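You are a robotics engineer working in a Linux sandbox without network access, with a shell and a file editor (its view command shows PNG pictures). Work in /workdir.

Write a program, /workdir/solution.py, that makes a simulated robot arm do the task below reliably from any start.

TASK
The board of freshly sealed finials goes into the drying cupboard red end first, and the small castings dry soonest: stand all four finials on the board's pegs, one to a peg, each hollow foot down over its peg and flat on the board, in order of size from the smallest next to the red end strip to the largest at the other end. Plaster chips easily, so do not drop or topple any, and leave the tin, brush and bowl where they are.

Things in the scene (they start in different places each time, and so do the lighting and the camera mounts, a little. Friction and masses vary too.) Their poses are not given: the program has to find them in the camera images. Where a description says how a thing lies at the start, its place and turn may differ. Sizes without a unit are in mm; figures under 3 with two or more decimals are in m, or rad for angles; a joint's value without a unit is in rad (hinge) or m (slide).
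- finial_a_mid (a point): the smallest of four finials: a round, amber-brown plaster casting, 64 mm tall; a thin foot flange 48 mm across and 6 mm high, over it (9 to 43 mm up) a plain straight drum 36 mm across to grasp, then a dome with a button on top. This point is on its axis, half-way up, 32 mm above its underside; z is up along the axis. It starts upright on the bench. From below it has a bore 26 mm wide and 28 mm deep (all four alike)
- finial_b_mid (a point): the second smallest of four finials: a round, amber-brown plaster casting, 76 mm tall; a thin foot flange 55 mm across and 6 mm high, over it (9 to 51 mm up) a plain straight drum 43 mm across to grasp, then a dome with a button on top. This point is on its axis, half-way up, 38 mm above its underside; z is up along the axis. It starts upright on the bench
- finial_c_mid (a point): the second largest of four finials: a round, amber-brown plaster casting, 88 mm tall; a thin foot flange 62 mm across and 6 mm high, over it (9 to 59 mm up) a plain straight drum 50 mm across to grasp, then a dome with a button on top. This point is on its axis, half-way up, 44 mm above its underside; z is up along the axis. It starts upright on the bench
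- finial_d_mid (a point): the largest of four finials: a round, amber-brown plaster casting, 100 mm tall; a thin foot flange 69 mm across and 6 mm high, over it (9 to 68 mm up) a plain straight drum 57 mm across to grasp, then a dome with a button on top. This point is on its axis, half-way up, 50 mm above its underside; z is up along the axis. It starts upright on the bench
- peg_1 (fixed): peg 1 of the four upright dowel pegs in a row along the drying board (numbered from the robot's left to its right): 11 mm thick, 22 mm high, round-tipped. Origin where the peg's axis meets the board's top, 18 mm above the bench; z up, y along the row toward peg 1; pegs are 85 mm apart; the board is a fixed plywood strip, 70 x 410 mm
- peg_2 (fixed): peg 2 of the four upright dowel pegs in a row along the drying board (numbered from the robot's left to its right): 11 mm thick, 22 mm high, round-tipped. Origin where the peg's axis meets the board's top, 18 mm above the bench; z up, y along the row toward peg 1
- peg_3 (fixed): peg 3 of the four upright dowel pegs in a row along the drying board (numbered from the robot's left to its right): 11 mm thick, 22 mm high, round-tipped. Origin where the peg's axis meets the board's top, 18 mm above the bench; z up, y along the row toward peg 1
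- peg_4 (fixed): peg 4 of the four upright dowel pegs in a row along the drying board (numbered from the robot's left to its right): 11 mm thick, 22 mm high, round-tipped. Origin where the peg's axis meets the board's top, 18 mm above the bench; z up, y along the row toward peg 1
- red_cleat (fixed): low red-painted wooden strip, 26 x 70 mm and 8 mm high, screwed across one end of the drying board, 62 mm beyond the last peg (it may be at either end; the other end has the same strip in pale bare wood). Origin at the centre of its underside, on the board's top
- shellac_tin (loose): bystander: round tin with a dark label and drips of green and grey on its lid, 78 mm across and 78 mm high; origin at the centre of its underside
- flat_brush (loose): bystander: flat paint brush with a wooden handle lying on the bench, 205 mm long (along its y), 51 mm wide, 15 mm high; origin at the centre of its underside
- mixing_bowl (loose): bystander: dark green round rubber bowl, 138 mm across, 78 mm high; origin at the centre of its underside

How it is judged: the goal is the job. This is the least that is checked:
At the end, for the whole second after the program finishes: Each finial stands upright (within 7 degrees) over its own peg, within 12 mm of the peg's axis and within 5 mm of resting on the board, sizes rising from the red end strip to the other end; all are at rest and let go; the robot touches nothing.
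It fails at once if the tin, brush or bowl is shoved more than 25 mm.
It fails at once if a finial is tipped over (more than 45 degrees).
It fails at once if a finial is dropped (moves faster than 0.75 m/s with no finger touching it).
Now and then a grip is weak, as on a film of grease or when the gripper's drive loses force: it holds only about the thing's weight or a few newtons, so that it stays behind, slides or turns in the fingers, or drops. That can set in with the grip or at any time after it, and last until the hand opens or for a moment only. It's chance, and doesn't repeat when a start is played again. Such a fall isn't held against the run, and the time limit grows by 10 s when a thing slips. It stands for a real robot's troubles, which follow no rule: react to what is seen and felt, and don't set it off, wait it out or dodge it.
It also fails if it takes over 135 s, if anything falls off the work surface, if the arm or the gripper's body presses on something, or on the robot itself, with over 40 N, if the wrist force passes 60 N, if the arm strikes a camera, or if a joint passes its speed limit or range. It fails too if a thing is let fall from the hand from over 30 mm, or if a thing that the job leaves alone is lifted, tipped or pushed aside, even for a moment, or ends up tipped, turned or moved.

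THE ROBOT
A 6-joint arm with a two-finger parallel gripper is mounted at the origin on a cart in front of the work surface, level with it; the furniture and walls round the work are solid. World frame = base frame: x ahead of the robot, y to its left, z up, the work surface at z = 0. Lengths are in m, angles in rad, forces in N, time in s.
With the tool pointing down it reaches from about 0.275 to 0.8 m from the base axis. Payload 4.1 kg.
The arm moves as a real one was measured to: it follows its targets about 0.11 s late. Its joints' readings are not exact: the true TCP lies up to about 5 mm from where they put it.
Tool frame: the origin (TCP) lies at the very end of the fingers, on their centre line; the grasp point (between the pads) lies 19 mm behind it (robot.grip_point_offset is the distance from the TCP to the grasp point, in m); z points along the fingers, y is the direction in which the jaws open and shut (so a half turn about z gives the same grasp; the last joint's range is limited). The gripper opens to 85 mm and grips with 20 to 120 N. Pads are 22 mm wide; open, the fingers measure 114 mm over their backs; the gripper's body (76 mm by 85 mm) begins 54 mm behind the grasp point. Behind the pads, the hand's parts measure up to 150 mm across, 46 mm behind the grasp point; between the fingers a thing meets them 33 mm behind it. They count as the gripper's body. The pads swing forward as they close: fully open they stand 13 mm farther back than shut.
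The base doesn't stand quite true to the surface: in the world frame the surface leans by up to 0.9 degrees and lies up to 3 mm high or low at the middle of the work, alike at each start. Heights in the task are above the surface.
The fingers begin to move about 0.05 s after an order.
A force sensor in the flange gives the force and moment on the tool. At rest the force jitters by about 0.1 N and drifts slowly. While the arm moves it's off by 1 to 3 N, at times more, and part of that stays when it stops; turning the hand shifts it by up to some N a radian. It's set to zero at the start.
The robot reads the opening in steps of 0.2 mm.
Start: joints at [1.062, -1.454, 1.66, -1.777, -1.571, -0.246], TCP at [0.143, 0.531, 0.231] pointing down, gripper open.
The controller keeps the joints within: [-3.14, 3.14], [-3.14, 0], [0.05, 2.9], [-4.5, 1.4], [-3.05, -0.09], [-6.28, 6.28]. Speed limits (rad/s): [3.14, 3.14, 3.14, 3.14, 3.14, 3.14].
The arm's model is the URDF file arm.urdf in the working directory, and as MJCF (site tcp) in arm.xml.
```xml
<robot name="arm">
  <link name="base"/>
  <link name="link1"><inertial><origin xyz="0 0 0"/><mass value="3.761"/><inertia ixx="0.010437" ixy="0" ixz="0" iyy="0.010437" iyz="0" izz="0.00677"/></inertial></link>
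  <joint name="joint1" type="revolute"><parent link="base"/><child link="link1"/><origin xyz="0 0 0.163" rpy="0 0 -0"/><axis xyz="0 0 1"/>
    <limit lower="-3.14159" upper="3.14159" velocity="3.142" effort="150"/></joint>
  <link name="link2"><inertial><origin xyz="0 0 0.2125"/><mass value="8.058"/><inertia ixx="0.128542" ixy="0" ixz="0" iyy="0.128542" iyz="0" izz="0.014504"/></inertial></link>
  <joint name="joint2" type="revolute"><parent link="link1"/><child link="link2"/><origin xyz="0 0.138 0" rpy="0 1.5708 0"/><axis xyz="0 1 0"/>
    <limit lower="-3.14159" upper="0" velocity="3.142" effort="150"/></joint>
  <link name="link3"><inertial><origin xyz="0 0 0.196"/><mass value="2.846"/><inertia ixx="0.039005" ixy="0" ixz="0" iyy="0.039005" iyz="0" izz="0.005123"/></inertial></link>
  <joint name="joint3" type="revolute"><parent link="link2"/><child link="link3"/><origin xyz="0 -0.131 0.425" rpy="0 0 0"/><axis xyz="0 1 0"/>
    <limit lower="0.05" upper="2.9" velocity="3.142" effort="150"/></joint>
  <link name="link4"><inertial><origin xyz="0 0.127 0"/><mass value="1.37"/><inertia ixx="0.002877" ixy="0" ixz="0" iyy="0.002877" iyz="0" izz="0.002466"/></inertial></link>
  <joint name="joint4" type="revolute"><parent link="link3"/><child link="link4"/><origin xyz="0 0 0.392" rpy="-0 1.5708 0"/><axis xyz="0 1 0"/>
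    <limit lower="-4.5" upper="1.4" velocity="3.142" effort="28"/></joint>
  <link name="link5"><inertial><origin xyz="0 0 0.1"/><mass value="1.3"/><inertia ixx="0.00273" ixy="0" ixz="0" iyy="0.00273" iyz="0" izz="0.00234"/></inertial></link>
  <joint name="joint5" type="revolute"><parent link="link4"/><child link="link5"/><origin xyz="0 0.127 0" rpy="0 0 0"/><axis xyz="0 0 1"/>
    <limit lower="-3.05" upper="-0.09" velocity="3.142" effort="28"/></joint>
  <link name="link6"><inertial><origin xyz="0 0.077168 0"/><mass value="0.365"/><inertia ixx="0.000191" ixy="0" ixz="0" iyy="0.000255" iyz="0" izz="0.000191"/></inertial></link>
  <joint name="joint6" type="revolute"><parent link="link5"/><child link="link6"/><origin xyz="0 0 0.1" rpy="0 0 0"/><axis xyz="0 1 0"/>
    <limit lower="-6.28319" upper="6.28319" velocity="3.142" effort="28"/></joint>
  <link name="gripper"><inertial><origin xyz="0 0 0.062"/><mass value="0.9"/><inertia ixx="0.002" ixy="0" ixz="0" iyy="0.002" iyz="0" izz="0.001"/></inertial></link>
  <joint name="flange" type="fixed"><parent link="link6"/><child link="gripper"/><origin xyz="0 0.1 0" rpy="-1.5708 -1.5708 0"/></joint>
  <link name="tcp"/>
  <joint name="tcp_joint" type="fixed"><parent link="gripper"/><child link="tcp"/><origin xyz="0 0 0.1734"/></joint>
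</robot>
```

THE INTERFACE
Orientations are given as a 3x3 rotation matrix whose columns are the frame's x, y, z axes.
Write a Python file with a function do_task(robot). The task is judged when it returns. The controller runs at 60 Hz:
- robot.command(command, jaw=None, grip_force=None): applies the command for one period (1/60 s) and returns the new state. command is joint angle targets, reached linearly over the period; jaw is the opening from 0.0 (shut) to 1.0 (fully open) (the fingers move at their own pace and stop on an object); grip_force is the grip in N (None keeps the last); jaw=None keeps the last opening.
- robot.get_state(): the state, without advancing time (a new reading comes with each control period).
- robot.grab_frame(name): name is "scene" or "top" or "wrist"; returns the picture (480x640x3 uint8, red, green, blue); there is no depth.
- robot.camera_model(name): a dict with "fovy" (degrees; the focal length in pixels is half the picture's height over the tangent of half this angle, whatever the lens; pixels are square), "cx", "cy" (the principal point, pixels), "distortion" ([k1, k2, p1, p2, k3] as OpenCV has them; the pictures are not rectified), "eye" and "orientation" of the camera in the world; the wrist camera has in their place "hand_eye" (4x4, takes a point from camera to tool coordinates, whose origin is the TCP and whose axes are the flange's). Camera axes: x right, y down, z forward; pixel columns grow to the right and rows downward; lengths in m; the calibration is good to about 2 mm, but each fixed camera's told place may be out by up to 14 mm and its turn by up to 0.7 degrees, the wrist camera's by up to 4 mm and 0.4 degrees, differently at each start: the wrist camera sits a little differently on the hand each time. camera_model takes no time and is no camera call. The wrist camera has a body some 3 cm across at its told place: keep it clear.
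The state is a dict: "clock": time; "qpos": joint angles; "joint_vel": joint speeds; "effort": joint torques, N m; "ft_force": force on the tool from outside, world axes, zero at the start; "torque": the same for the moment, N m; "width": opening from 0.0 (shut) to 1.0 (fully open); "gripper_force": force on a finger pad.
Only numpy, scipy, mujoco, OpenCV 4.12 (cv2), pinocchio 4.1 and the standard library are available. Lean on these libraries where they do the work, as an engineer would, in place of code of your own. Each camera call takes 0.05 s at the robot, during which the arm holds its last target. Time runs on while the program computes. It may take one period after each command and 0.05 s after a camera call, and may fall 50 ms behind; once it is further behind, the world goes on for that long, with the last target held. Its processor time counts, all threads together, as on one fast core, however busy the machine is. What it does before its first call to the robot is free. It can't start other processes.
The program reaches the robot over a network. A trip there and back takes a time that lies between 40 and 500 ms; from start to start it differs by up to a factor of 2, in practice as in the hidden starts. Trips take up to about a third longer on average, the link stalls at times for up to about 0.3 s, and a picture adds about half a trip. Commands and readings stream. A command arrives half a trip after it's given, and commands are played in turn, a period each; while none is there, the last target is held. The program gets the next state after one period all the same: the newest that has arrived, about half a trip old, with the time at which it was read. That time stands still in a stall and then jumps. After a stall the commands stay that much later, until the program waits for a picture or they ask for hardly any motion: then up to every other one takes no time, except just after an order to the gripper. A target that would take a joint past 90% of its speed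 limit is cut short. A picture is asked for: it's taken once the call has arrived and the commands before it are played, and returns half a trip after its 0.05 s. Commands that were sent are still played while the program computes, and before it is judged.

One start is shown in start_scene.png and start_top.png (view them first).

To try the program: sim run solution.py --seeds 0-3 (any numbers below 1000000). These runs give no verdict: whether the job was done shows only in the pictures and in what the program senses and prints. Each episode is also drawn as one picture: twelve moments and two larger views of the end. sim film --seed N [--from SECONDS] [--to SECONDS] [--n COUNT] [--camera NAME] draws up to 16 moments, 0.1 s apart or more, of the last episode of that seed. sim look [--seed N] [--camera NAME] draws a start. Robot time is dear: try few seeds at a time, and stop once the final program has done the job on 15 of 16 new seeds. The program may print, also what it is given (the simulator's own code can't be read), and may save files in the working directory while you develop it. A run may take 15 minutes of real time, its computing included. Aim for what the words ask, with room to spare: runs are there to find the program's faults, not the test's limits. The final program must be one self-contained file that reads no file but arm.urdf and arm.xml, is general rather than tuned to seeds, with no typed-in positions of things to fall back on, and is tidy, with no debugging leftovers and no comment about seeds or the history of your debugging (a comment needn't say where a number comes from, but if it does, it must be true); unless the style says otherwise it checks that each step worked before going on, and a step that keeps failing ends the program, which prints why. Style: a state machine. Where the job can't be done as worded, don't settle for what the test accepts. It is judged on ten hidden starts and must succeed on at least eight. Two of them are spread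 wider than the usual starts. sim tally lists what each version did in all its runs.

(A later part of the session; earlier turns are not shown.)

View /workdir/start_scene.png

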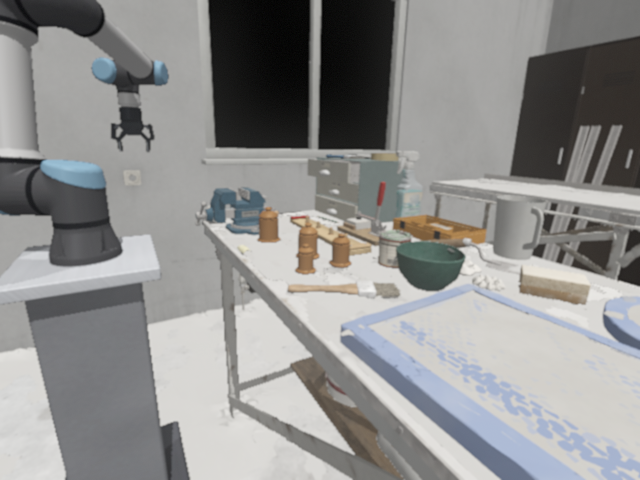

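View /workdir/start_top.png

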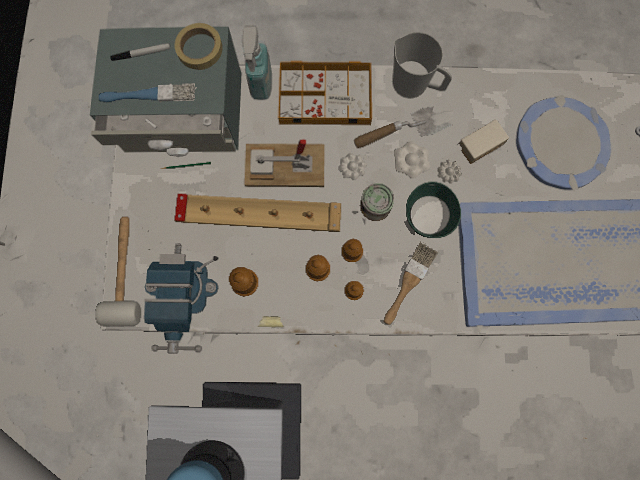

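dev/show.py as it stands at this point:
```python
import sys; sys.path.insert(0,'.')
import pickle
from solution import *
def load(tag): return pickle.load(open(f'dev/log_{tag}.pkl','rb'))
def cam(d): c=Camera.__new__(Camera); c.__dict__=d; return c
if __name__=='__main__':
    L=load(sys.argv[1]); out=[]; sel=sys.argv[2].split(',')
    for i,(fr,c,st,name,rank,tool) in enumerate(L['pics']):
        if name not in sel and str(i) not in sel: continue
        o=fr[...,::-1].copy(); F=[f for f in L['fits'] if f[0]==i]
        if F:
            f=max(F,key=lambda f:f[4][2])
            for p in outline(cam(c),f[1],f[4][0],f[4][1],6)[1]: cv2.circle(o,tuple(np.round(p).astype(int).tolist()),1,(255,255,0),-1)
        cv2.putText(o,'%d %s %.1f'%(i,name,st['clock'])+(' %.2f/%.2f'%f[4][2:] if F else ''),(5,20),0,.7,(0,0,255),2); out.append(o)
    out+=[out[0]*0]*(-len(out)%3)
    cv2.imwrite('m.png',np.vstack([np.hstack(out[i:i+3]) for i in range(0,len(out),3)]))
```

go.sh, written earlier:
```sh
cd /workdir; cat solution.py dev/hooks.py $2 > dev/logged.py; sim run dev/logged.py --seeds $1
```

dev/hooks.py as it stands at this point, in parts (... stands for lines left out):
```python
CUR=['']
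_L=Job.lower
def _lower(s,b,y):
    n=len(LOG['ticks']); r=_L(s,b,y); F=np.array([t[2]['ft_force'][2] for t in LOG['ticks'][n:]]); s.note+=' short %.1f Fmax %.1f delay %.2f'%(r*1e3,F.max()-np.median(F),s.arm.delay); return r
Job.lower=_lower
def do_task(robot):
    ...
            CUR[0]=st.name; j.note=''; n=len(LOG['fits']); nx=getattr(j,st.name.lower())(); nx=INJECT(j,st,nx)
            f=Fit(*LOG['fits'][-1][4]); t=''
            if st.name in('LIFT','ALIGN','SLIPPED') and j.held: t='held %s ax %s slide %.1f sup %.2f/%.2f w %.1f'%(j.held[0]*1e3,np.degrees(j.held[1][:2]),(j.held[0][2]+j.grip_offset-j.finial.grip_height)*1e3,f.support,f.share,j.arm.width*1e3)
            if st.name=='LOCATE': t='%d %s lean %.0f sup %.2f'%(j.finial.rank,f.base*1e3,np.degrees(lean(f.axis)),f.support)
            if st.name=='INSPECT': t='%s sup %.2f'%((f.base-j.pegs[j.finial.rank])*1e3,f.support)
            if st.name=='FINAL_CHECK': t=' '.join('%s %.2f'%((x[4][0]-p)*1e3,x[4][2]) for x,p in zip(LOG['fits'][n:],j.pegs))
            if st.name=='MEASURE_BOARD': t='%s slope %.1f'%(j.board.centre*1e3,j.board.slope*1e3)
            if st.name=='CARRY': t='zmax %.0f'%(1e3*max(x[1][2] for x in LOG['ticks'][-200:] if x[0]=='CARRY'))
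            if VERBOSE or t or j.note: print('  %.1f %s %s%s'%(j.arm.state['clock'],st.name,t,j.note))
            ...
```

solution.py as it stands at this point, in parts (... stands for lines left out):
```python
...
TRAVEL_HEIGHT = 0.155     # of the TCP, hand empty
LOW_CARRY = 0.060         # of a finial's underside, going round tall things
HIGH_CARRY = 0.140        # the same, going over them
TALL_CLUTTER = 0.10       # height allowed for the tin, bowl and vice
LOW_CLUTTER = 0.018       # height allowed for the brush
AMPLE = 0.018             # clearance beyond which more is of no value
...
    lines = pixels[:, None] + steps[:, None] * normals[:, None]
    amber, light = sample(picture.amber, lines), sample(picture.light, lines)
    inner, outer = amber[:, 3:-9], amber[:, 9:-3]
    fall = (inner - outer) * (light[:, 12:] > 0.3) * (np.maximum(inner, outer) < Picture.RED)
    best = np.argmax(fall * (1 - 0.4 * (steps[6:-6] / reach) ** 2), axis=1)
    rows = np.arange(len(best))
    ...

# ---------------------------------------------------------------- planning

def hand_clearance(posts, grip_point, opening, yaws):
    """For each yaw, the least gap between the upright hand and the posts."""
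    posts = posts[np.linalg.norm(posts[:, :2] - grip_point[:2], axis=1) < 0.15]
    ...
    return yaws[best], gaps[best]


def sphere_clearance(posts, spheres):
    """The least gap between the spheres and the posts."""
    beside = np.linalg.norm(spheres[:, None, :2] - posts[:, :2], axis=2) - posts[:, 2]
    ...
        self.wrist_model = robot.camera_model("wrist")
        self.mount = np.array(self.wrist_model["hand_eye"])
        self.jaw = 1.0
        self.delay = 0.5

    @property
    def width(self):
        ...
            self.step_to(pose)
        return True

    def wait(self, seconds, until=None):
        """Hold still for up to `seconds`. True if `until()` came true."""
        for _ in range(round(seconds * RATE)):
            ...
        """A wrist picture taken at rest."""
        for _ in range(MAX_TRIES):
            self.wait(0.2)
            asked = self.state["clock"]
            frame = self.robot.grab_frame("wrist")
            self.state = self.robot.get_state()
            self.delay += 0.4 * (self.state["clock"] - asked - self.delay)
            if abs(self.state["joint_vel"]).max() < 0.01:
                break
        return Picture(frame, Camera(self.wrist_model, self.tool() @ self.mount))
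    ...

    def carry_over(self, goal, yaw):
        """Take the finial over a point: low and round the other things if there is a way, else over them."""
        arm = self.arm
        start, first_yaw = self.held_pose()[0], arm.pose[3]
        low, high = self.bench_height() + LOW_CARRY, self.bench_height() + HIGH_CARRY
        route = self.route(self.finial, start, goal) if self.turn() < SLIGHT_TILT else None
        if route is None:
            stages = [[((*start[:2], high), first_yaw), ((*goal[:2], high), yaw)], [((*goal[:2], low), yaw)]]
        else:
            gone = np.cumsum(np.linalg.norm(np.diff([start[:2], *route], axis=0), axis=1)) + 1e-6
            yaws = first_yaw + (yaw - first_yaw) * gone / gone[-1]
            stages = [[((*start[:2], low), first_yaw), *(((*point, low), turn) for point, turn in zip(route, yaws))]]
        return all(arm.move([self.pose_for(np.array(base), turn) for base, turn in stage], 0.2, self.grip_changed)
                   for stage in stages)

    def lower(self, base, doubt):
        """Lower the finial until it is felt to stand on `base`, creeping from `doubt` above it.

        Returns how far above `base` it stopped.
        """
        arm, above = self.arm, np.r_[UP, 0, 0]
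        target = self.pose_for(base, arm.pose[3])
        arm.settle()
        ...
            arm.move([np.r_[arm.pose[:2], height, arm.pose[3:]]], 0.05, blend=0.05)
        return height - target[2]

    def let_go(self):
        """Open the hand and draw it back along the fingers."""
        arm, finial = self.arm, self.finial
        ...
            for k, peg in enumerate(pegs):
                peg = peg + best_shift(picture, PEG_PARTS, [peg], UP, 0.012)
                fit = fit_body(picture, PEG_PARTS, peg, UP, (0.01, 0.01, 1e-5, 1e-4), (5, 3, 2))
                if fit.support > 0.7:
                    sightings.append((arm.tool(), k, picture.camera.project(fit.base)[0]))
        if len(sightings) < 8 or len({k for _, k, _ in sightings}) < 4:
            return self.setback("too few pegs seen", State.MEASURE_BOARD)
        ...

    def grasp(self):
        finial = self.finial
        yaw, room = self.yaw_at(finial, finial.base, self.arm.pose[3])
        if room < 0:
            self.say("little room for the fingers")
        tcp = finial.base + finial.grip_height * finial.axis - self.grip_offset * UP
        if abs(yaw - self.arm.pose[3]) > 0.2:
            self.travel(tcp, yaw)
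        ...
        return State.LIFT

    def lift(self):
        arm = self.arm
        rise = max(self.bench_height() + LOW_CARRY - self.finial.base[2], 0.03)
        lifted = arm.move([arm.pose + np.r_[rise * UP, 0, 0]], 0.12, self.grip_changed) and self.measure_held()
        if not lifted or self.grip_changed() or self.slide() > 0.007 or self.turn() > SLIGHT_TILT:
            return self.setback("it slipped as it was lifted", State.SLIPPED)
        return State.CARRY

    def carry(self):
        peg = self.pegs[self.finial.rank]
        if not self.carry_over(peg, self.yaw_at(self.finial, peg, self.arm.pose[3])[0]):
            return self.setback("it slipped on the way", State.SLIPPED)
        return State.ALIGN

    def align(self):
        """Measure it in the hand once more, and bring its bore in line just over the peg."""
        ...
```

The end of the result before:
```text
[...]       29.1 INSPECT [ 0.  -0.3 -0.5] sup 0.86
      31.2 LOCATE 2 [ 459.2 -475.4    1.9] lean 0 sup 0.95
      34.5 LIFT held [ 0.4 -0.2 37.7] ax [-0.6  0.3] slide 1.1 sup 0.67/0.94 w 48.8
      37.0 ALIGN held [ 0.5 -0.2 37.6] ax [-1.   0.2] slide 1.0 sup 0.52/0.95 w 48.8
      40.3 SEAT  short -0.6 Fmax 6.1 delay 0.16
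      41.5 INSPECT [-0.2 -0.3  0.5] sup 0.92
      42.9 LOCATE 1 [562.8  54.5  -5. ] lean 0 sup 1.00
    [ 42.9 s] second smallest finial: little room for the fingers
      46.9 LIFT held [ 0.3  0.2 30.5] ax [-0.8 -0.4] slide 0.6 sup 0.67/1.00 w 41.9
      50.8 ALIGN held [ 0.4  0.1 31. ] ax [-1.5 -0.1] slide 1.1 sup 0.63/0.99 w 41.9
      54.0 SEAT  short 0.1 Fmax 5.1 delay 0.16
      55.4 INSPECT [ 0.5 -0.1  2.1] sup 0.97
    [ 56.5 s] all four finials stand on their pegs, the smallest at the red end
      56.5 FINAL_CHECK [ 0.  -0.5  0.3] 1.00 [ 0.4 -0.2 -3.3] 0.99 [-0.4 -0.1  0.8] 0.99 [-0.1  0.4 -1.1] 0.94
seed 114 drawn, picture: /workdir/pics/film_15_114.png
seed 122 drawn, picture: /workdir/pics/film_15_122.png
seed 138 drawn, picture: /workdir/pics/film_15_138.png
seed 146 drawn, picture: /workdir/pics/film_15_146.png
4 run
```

```bash
cd /workdir; cat > dev/t6.py <<'E'
import sys; sys.path.insert(0,'dev')
from show import *
np.set_printoptions(precision=2,suppress=True,linewidth=160)
rows=[]
for tag in(275707,292803):
    L=load(tag); print([round(float(f[4][2]),2) for f in L['fits'] if f[0]>0])
    for i in(1,2):
        P=Picture(L['pics'][i][0],cam(L['pics'][i][1]))
        rows.append(np.hstack([L['pics'][i][0][...,::-1]]+[cv2.applyColorMap(np.clip(x,0,255).astype('u1'),cv2.COLORMAP_TURBO) for x in(P.amber*600,P.wood*300)]))
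cv2.imwrite('m0.png',np.vstack(rows))
L=load(281301); T=L['ticks']; F=np.array([t[2]['ft_force'] for t in T])
for i in range(20,len(T)):
    if np.linalg.norm(F[i]-F[i-20])>9 and i%3==0: print(T[i][0],round(T[i][2]['clock'],2),T[i][1],F[i],T[i][2]['width']*85)
E
python3 dev/t6.py; python3 dev/show.py 281301 LOCATE,LIFT; cp m.png m1.png;  python3 dev/show.py 299181 17,18,19
```

View /workdir/m0.png

View /workdir/m1.png

View /workdir/m.png

```text
[0.75, 1.0, 0.69, 0.7, 0.68, 0.75, 0.68, 0.68, 0.64, 0.7, 1.0, 0.96]
[0.64, 0.69, 1.0, 0.71, 0.68, 0.78, 0.72, 0.68, 0.95, 1.0, 0.7, 0.63]
RELEASE 27.26 [ 0.52 -0.11  0.06 -1.48 -0.  ] [-9.08  0.75  8.44] 55.93875878220141
RELEASE 27.31 [ 0.52 -0.11  0.06 -1.48 -0.  ] [-9.71  0.95 11.77] 55.93875878220141
RELEASE 27.37 [ 0.52 -0.11  0.06 -1.48 -0.  ] [-10.63   1.8   15.36] 55.93875878220141
RELEASE 27.42 [ 0.52 -0.11  0.06 -1.48 -0.  ] [-11.76   2.14  19.58] 55.93875878220141
RELEASE 27.46 [ 0.52 -0.11  0.06 -1.48 -0.  ] [-12.43   2.63  22.35] 55.93875878220141
RELEASE 27.52 [ 0.52 -0.11  0.06 -1.48 -0.  ] [-12.14   2.36  22.11] 55.93875878220141
RELEASE 27.62 [ 0.52 -0.11  0.06 -1.48 -0.  ] [-6.24 -0.42  0.05] 59.402459016393436
RELEASE 27.67 [ 0.52 -0.11  0.06 -1.48 -0.  ] [-6.22 -0.02  0.01] 66.50304449648712
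RELEASE 27.72 [ 0.52 -0.11  0.06 -1.48 -0.  ] [-6.26 -0.35 -0.6 ] 73.2572599531616
INSPECT 27.76 [ 0.52 -0.11  0.06 -1.48 -0.  ] [-6.16 -0.37 -0.15] 76.72096018735363
INSPECT 27.81 [ 0.52 -0.11  0.06 -1.48 -0.  ] [-6.26 -0.48  0.22] 77.06733021077282
INSPECT 27.87 [ 0.52 -0.11  0.06 -1.48 -0.  ] [-5.8  -0.69 -0.43] 77.06733021077282
RELEASE 54.09 [ 0.53 -0.28  0.05 -0.79 -0.03] [-7.48 -0.77  8.72] 41.910772833723655
RELEASE 54.14 [ 0.53 -0.28  0.05 -0.79 -0.03] [-7.09 -0.13  9.84] 41.910772833723655
INSPECT 54.44 [ 0.53 -0.28  0.05 -0.79 -0.03] [-5.   -2.22 -0.06] 63.03934426229508
```

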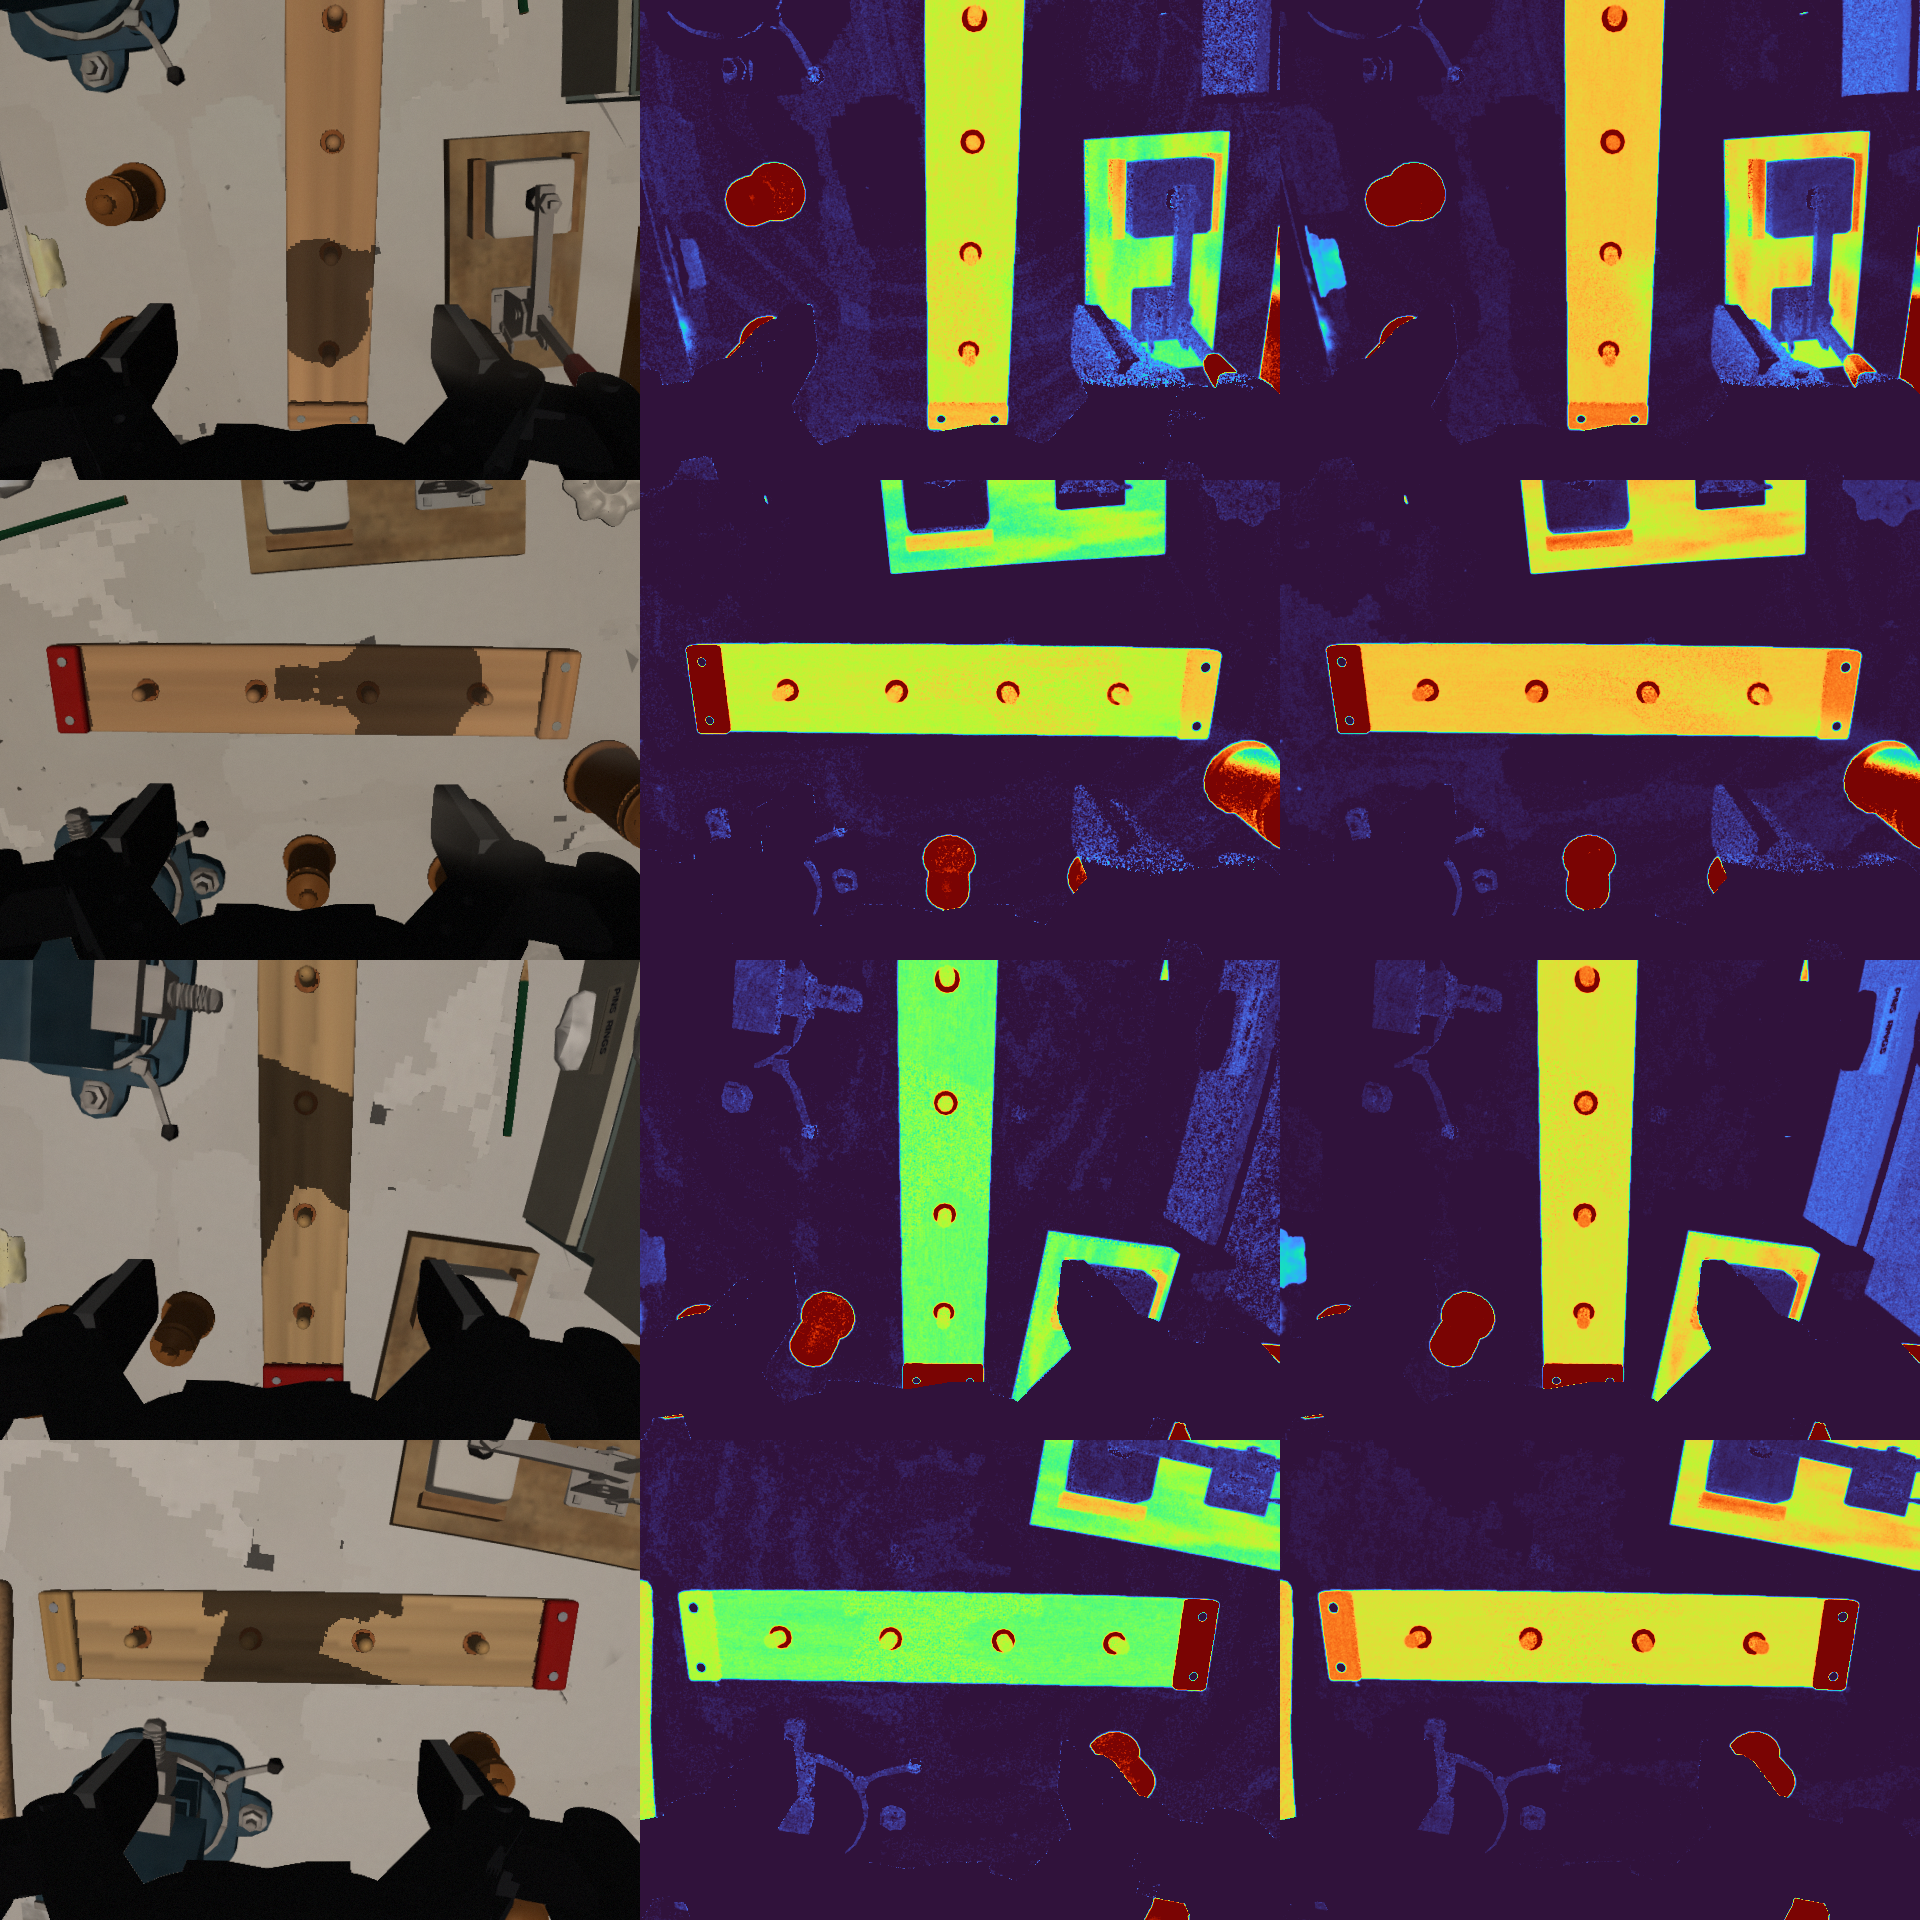

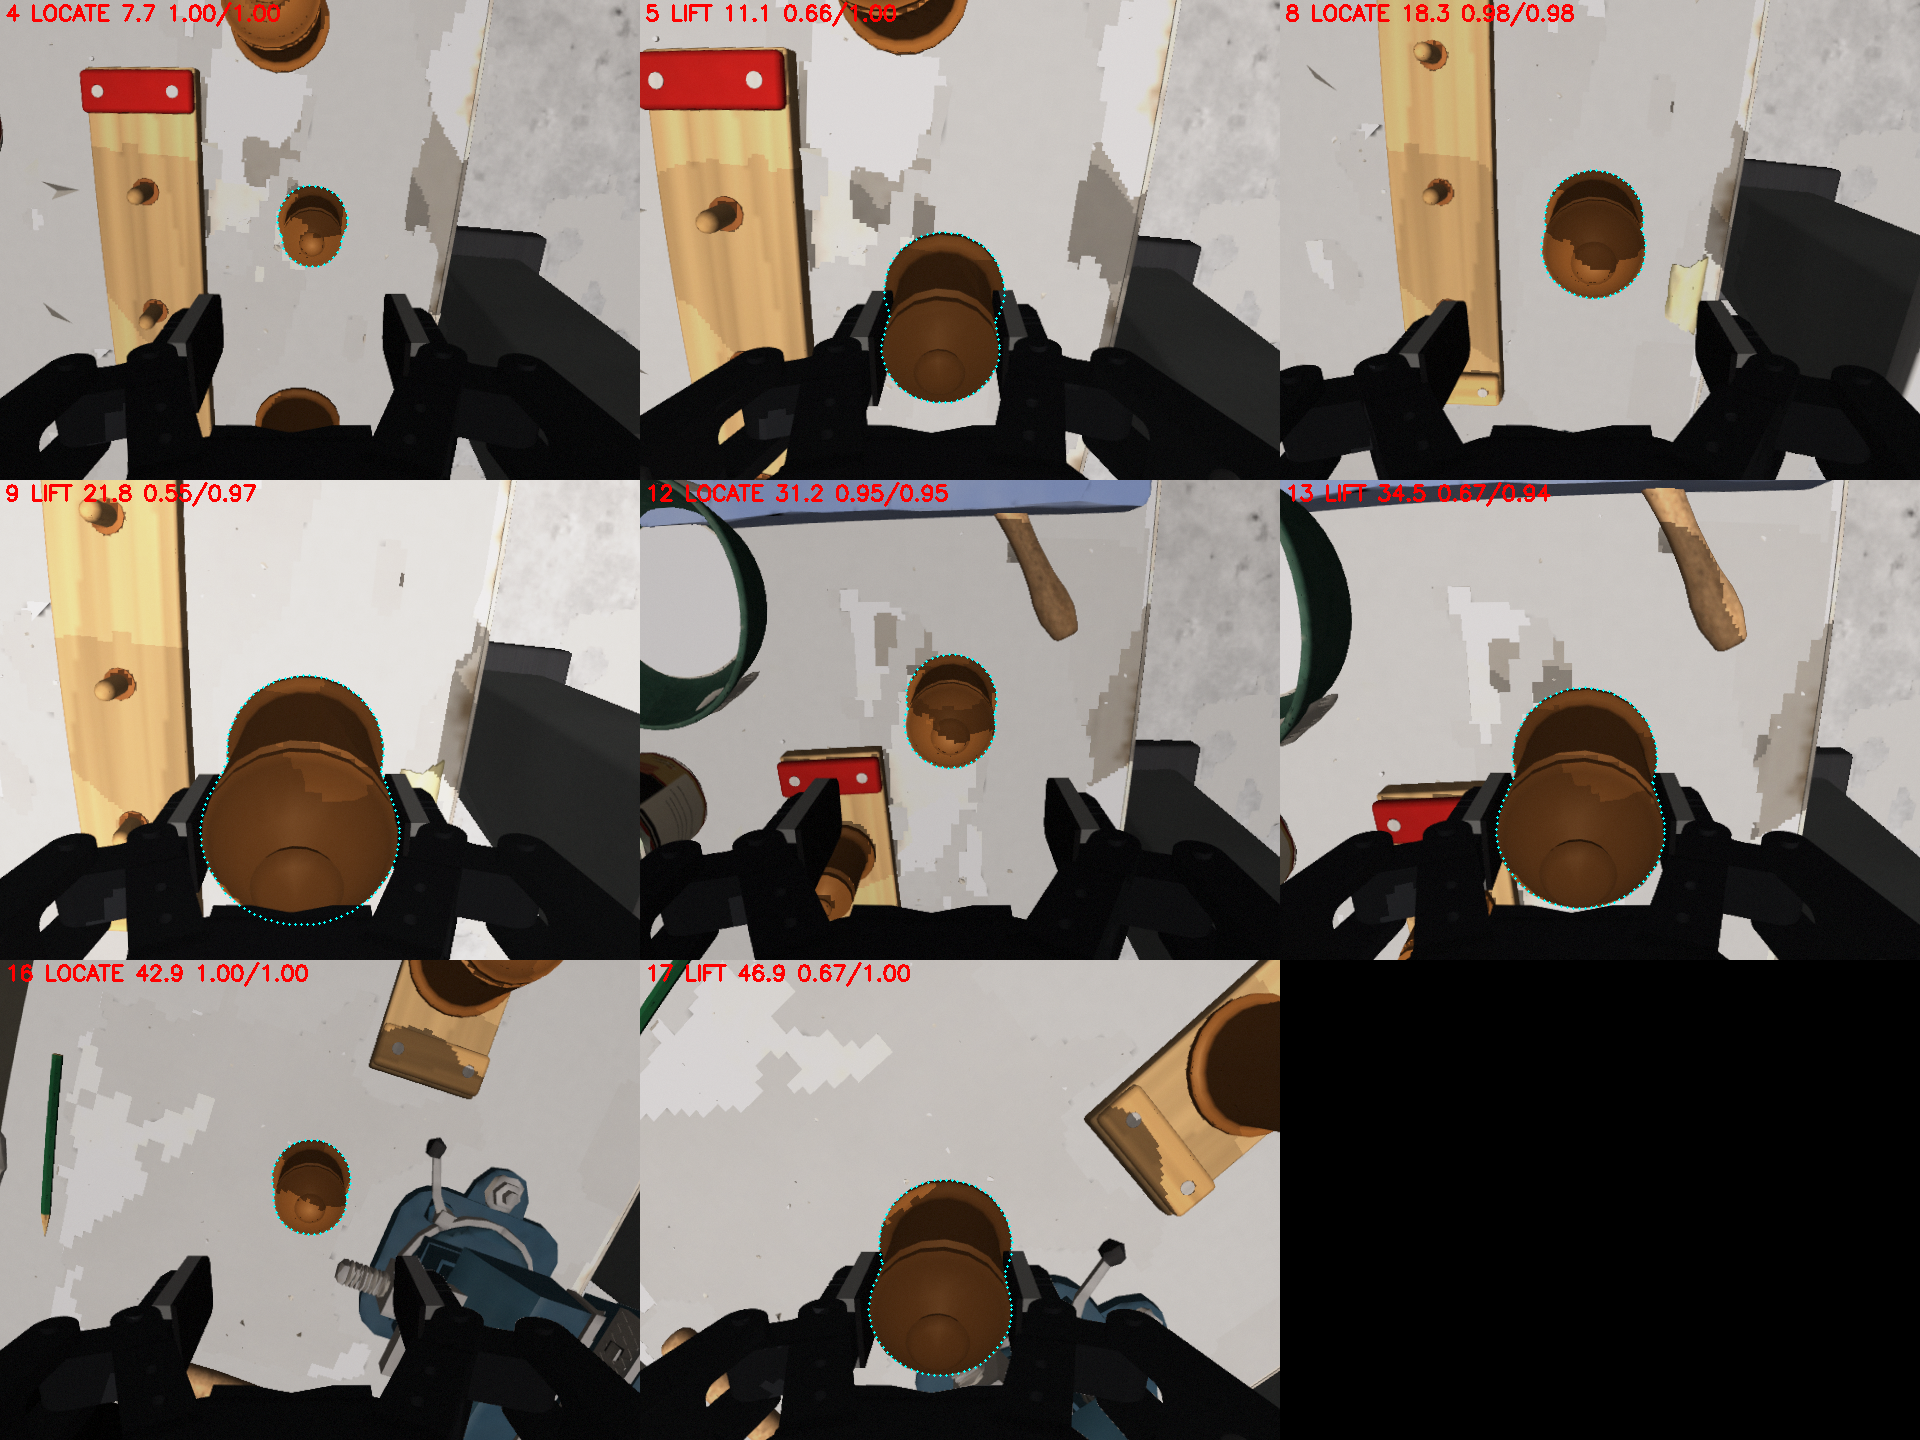

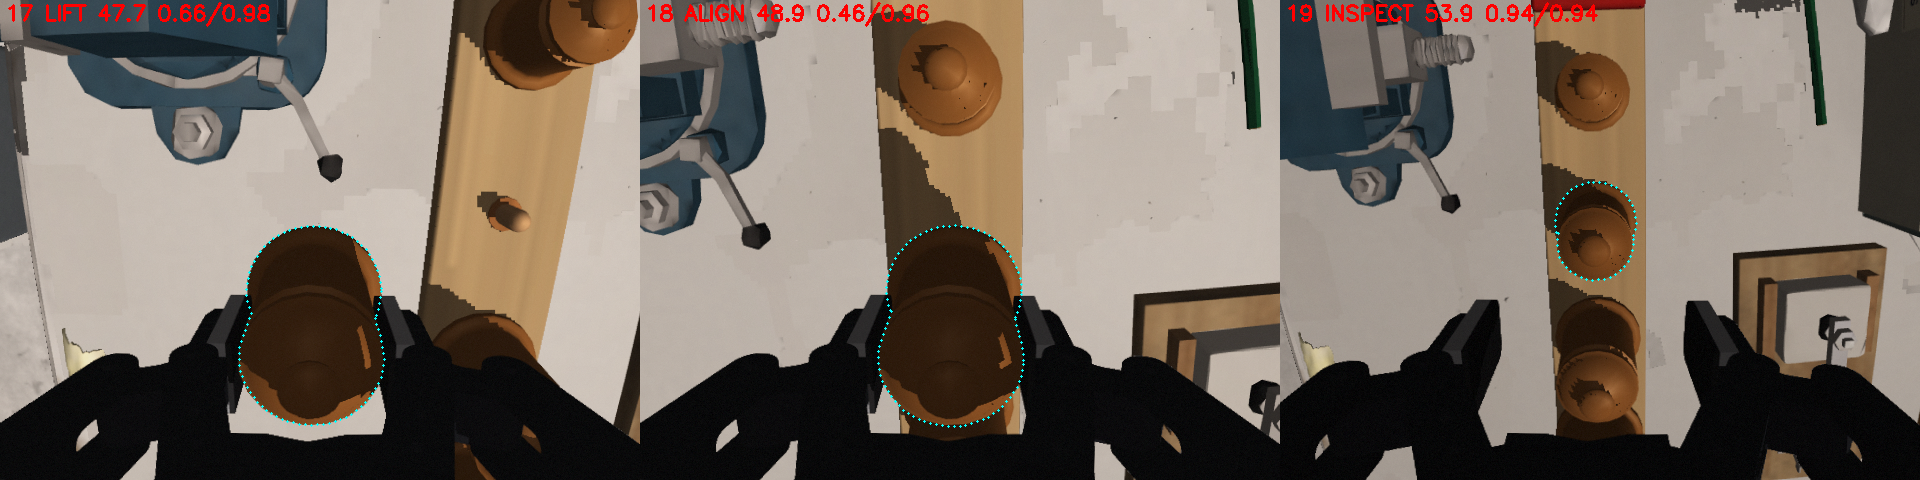

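```bash
cd /workdir; python3 - <<'E'
s=open('solution.py').read()
def rep(a,b):
    global s
    assert s.count(a)==1,a
    s=s.replace(a,b)
def between(a,b,new):
    global s
    i=s.index(a); j=s.index(b,i); s=s[:i]+new+s[j:]
rep("if fit.support > 0.7:\n                    sightings","if fit.support > 0.45 and fit.share > 0.75:\n                    sightings")
rep("light[:, 12:] > 0.3","light[:, 12:] > 0.22")
rep("        self.delay = 0.5\n","")
rep('''            asked = self.state["clock"]\n''',"")
rep('''            self.delay += 0.4 * (self.state["clock"] - asked - self.delay)\n''',"")
rep('''    def wait(self, seconds''','''    def creep_down(self, floor, lead, stop):
        """Sink to the height `floor` or until `stop()`, then take back what was ordered beyond that point.

        The target is never more than `lead` below the last reading, so a slow link can't build up force.
        """
        for _ in range(25 * RATE):
            if stop() or self.tool()[2, 3] < floor + 0.0005:
                break
            height = max(self.pose[2] - 5 * lead / RATE, self.tool()[2, 3] - lead, floor)
            self.step_to(np.r_[self.pose[:2], min(height, self.pose[2]), self.pose[3:]])
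        self.move([np.r_[self.pose[:2], self.tool()[2, 3], self.pose[3:]]], 0.05, blend=0.05)

    def wait(self, seconds''')
between("        arm, above = self.arm, np.r_[UP, 0, 0]","    def let_go(",'''        arm = self.arm
        target = self.pose_for(base, arm.pose[3])
        arm.settle()
        touched = arm.force_guard(TOUCH_FORCE)

        def stop():
            return touched() or self.grip_changed()

        if arm.move([np.r_[target[:2], min(target[2] + doubt, arm.pose[2]), target[3:]]], 0.015, stop):
            arm.settle(stop)
        arm.creep_down(target[2] - 0.007, np.clip(0.1 * doubt, 0.001, 0.0025), stop)
        return arm.pose[2] - target[2]

''')
between("def hand_clearance(","def sphere_clearance(",'''def hand_clearances(posts, grip_point, opening, yaws):
    """The least gap from the posts to the upright hand's pads, fingers, knuckles and body, for each yaw."""
    posts = posts[np.linalg.norm(posts[:, :2] - grip_point[:2], axis=1) < 0.15]
    dx, dy = (posts[:, :2] - grip_point[:2]).T
    c, s = np.cos(yaws)[:, None], np.sin(yaws)[:, None]
    along, across = abs(c * dx + s * dy), abs(s * dx - c * dy)
    least = []
    for rise, half_thickness, beyond_pads in ((-0.019, 0.011, 0.015), (0.010, 0.014, 0.024),
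                                              (0.030, 0.020, 0.033), (0.054, 0.038, 0.033)):
        beside = np.hypot(np.maximum(along - half_thickness, 0),
                          np.maximum(across - opening / 2 - beyond_pads, 0)) - posts[:, 2]
        above = grip_point[2] + rise - posts[:, 3]
        gaps = np.where((above > 0) & (beside > 0), np.hypot(beside, above), np.maximum(beside, above))
        least.append(gaps.min(axis=1, initial=AMPLE))
    return np.array(least)


def best_yaw(posts, grip_point, opening, near):
    """The yaw that gives the hand most room, the nearest to `near` if many do; and its clearance."""
    yaws = np.radians(np.arange(-175, 180, 5.0))
    gaps = hand_clearances(posts, grip_point, opening, yaws)
    best = np.argmin(np.linalg.norm(AMPLE - gaps, axis=0) + 0.001 * abs(yaws - near))
    return yaws[best], gaps[:, best].min()


''')
rep("TALL_CLUTTER = 0.10 ","TALL_CLUTTER = 0.09 ")
rep('''        yaw, room = self.yaw_at(finial, finial.base, self.arm.pose[3])
        if room < 0:
            self.say("little room for the fingers")
''','''        yaw = self.yaw_at(finial, finial.base, self.arm.pose[3])[0]
''')
open('solution.py','w').write(s)
h=open('dev/hooks.py').read()
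h=h.replace(" Fmax %.1f delay %.2f'%(r*1e3,F.max()-np.median(F),s.arm.delay)"," Fmax %.1f room %.0f'%(r*1e3,F.max()-np.median(F),1e3*s.yaw_at(s.finial,b,s.arm.pose[3])[1])").replace("=='MEASURE_BOARD':","=='MEASURE_BOARD' and j.board:")
h=h.replace("lean %.0f sup %.2f'%(j.finial.rank,f.base*1e3,np.degrees(lean(f.axis)),f.support)","lean %.0f sup %.2f room %.0f'%(j.finial.rank,f.base*1e3,np.degrees(lean(f.axis)),f.support,1e3*j.yaw_at(j.finial,j.finial.base,0)[1])")
open('dev/hooks.py','w').write(h)
E
bash dev/go.sh 122,138,115,146 | grep -v -e CARRY -e 'seated$'
```

```text
seed 122: ran (73.47 s, 1.32 s of it while the program computed)
  peaks (forces smoothed over 0.04 s; joint_speed as a share of its limit): {'wrist_N': 8.67, 'joint_speed': 0.75}
  printed:
    log 275707
      6.8 MEASURE_BOARD [599.6 -94.7  14.8] slope 12.2
      8.4 LOCATE 3 [ 501.2 -339.7   -1.5] lean 0 sup 0.94 room 18
      11.6 LIFT held [-0.  -0.3 43.4] ax [0.1 0.3] slide 0.1 sup 0.54/0.97 w 55.9
      13.4 ALIGN held [-0.  -0.3 43.5] ax [0.1 0.4] slide 0.2 sup 0.54/0.95 w 55.9
      16.7 SEAT  short -0.8 Fmax 5.2 room 18
      17.9 INSPECT [-0.2  0.  -0.1] sup 0.88
      19.1 LOCATE 2 [ 415.8 -214.8   -3.4] lean 0 sup 0.96 room 18
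      22.6 LIFT held [ 0.5 -0.2 37.1] ax [-0.9  0.2] slide 0.5 sup 0.59/0.96 w 49.0
      24.7 ALIGN held [ 0.6 -0.2 37.5] ax [-1.1  0.2] slide 0.9 sup 0.66/0.93 w 49.0
      28.0 SEAT  short -0.7 Fmax 5.1 room 18
      29.2 INSPECT [-0.3 -0.3  0.9] sup 0.93
      30.4 LOCATE 0 [444.5 -78.1  -4.9] lean 0 sup 1.00 room 18
      34.0 LIFT held [ 0.4 -0.  23.6] ax [-2.3 -0.1] slide 0.4 sup 0.64/0.99 w 35.3
      36.1 ALIGN held [ 0.4 -0.  24.1] ax [-2.8 -0.1] slide 1.0 sup 0.59/0.96 w 35.3
      39.6 SEAT  short -0.7 Fmax 2.6 room 18
      40.9 INSPECT [-0.7 -1.9  2.5] sup 1.00
      42.9 LOCATE 1 [ 384.3 -424.3    0.3] lean 0 sup 1.00 room 18
      46.2 LIFT held [ 0.6 -0.2 32.6] ax [-1.3  0.2] slide 2.8 sup 0.70/0.98 w 41.7
    [ 49.3 s] second smallest finial: it slipped on the way
      49.3 ALIGN held [-4.4  1.4 45.9] ax [19.9 -0.8] slide 16.1 sup 0.08/0.34 w 41.7
      49.9 SLIPPED held [-3.6  1.4 43.6] ax [19.7 -0.7] slide 13.7 sup 0.59/0.97 w 41.7
      59.5 SET_DOWN  short -3.7 Fmax 6.8 room 18
      60.8 LOCATE 1 [482.5 -81.9  -6. ] lean 0 sup 0.98 room 18
      64.2 LIFT held [ 0.   0.3 28.9] ax [-0.4 -0.5] slide -1.0 sup 0.66/0.97 w 41.9
      65.9 ALIGN held [ 0.2  0.4 28.8] ax [-0.5 -0.6] slide -1.1 sup 0.63/0.95 w 41.9
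      69.2 SEAT  short -0.3 Fmax 8.0 room 18
      70.8 INSPECT [-0.3  0.8  0.6] sup 0.92
    [ 72.0 s] all four finials stand on their pegs, the smallest at the red end
      72.0 FINAL_CHECK [-0.1 -3.2  5.3] 1.00 [0.3 0.7 1.3] 1.00 [-0.8 -0.4 -3.1] 0.94 [-1.3 -0.7 -3.2] 0.90
seed 138: ran (61.4 s, 0.87 s of it while the program computed)
  peaks (forces smoothed over 0.04 s; joint_speed as a share of its limit): {'wrist_N': 7.36, 'joint_speed': 0.63}
  printed:
    log 292803
      6.6 MEASURE_BOARD [597.4  -9.2  16.2] slope -10.0
      8.1 LOCATE 0 [ 514.4 -163.7   -0.5] lean 0 sup 1.00 room 18
      11.5 LIFT held [ 0.8  0.4 22.4] ax [-1.3  0.1] slide -0.7 sup 0.66/1.00 w 34.8
      13.0 ALIGN held [ 0.8  0.4 23.3] ax [-2.4  0. ] slide 0.2 sup 0.62/0.99 w 34.8
      16.3 SEAT  short 1.2 Fmax 4.1 room 18
      17.7 INSPECT [ 0.1 -0.1  2.4] sup 0.99
      19.3 LOCATE 1 [ 401.2 -348.3    1.8] lean 0 sup 0.99 room 18
      22.6 LIFT held [ 0.4  0.4 30.8] ax [-1.3  0. ] slide 0.9 sup 0.71/1.00 w 41.9
      25.8 ALIGN held [ 0.6  0.5 30.6] ax [-1.4 -0. ] slide 0.7 sup 0.68/0.99 w 41.9
      28.9 SEAT  short 0.4 Fmax 5.7 room 18
      30.2 INSPECT [0.1 0.  1.5] sup 0.98
      31.7 LOCATE 3 [ 406.1 -203.8   -2.1] lean 0 sup 0.97 room 18
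      35.1 LIFT held [ 0.5  0.4 43.3] ax [0.  0.1] slide 0.0 sup 0.54/0.96 w 55.8
      39.1 ALIGN held [ 0.7  0.5 43.1] ax [-0.   0.1] slide -0.2 sup 0.52/0.94 w 55.8
      42.5 SEAT  short -0.9 Fmax 5.3 room 18
      43.8 INSPECT [-0.3  0.  -1. ] sup 0.80
      45.8 LOCATE 2 [ 478.1 -389.7    4. ] lean 0 sup 0.87 room 18
      49.0 LIFT held [ 0.1  0.  38.3] ax [-0.3  0.5] slide 1.7 sup 0.70/0.96 w 48.8
      53.4 ALIGN held [ 0.1  0.  39.1] ax [-0.7 -0. ] slide 2.5 sup 0.58/0.99 w 48.8
      57.0 SEAT  short -1.1 Fmax 7.3 room 18
      58.2 INSPECT [-0.3 -0.1  0.8] sup 0.90
    [ 59.9 s] all four finials stand on their pegs, the smallest at the red end
      59.9 FINAL_CHECK [-0.2  0.3  0.9] 1.00 [ 0.  -0.2 -2.9] 0.97 [-0.1  0.1 -0.2] 0.93 [ 0.4  0.4 -0.7] 0.97
seed 115: stopped at 44.70 s: the force at the wrist passed 60 N (44.7 s, 0.78 s of it while the program computed)
  peaks (forces smoothed over 0.04 s; joint_speed as a share of its limit): {'wrist_N': 63.93, 'joint_speed': 0.61}
  printed:
    log 278759
      6.5 MEASURE_BOARD [596.1 -64.6  12.6] slope 9.4
      8.2 LOCATE 2 [ 441.1 -287.9   -3. ] lean 0 sup 0.94 room 18
      11.6 LIFT held [ 0.1 -0.  37.3] ax [-0.9  0.2] slide 0.7 sup 0.55/0.99 w 49.0
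      13.9 ALIGN held [ 0.1 -0.  38.2] ax [-1.4  0.3] slide 1.6 sup 0.54/0.98 w 49.0
      17.2 SEAT  short -0.1 Fmax 5.5 room 18
      18.6 INSPECT [-0.  -0.6  1.3] sup 0.94
      20.1 LOCATE 1 [ 525.7 -388.5   -0.9] lean 0 sup 0.94 room 18
      23.7 LIFT held [-0.1 -0.3 30.7] ax [-0.9  0.6] slide 0.8 sup 0.65/0.98 w 41.9
      26.9 ALIGN held [ 0.  -0.3 30.6] ax [-1.1  0.6] slide 0.8 sup 0.68/1.00 w 41.9
      30.1 SEAT  short -0.1 Fmax 5.4 room 18
      31.5 INSPECT [-0.9 -0.3  1.3] sup 0.94
      33.4 LOCATE 3 [ 485.5 -476.3    0. ] lean 0 sup 0.90 room 18
      36.7 LIFT held [-0.1  0.2 44.6] ax [-0.3 -0.1] slide 1.3 sup 0.49/0.99 w 55.9
      39.4 ALIGN held [ 0.   0.2 44.2] ax [-0.5 -0.3] slide 0.9 sup 0.44/0.96 w 55.9
      42.6 SEAT  short 0.2 Fmax 6.6 room 18
      43.9 INSPECT [0.1 0.1 0.2] sup 0.79
seed 146: ran (56.25 s, 0.82 s of it while the program computed)
  peaks (forces smoothed over 0.04 s; joint_speed as a share of its limit): {'wrist_N': 6.82, 'joint_speed': 0.64}
  printed:
    log 299181
      6.3 MEASURE_BOARD [588.4 -65.8  16.5] slope 12.3
      8.1 LOCATE 3 [ 421.7 -374.1    0.5] lean 0 sup 0.96 room 18
      11.4 LIFT held [ 0.4 -0.7 43. ] ax [0.7 0.1] slide -0.3 sup 0.59/0.99 w 55.9
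      13.7 ALIGN held [ 0.5 -0.7 42.9] ax [0.7 0.1] slide -0.4 sup 0.58/0.98 w 55.9
      16.9 SEAT  short -0.3 Fmax 5.9 room 18
      18.2 INSPECT [-0.5  0.6 -0.5] sup 0.95
      19.3 LOCATE 0 [ 447.6 -220.7   -0.5] lean 0 sup 1.00 room 18
      22.8 LIFT held [ 0.6 -0.6 23.6] ax [-2.  0.] slide 0.5 sup 0.67/1.00 w 34.8
      25.6 ALIGN held [ 0.8 -0.5 23.1] ax [-1.5 -0.1] slide -0.1 sup 0.65/0.96 w 34.8
      28.7 SEAT  short 0.7 Fmax 6.4 room 18
      30.0 INSPECT [-0.7 -0.6  3.2] sup 0.97
      31.9 LOCATE 2 [ 566.6 -396.     2.8] lean 0 sup 0.91 room 18
      35.1 LIFT held [ 0.1  0.1 37.4] ax [-0.1 -0.6] slide 0.8 sup 0.69/0.93 w 48.8
      38.2 ALIGN held [ 0.3  0.1 37. ] ax [ 0.1 -1.1] slide 0.4 sup 0.64/0.97 w 48.8
      41.5 SEAT  short -0.3 Fmax 8.0 room 18
      42.7 INSPECT [-0.2  0.1  1. ] sup 0.93
      43.8 LOCATE 1 [494.6 -45.9  -2.6] lean 0 sup 1.00 room 10
      47.2 LIFT held [ 0.6 -0.6 30. ] ax [-0.5 -0.1] slide 0.1 sup 0.67/0.97 w 41.9
      48.9 ALIGN held [ 0.9 -0.5 29.9] ax [-1.2 -0.1] slide 0.1 sup 0.54/0.95 w 41.9
      52.0 SEAT  short 0.5 Fmax 5.2 room 18
      53.2 INSPECT [-0.5 -0.   1.3] sup 0.98
    [ 54.8 s] all four finials stand on their pegs, the smallest at the red end
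      54.8 FINAL_CHECK [ 0.1 -1.2  3.6] 0.98 [-0.3  0.1  0.3] 0.99 [-1.   0.2 -4.2] 0.91 [-1.6  0.  -3.1] 0.97
seed 115 drawn, picture: /workdir/pics/film_19_115.png
seed 122 drawn, picture: /workdir/pics/film_19_122.png
seed 138 drawn, picture: /workdir/pics/film_19_138.png
seed 146 drawn, picture: /workdir/pics/film_19_146.png
4 run
```

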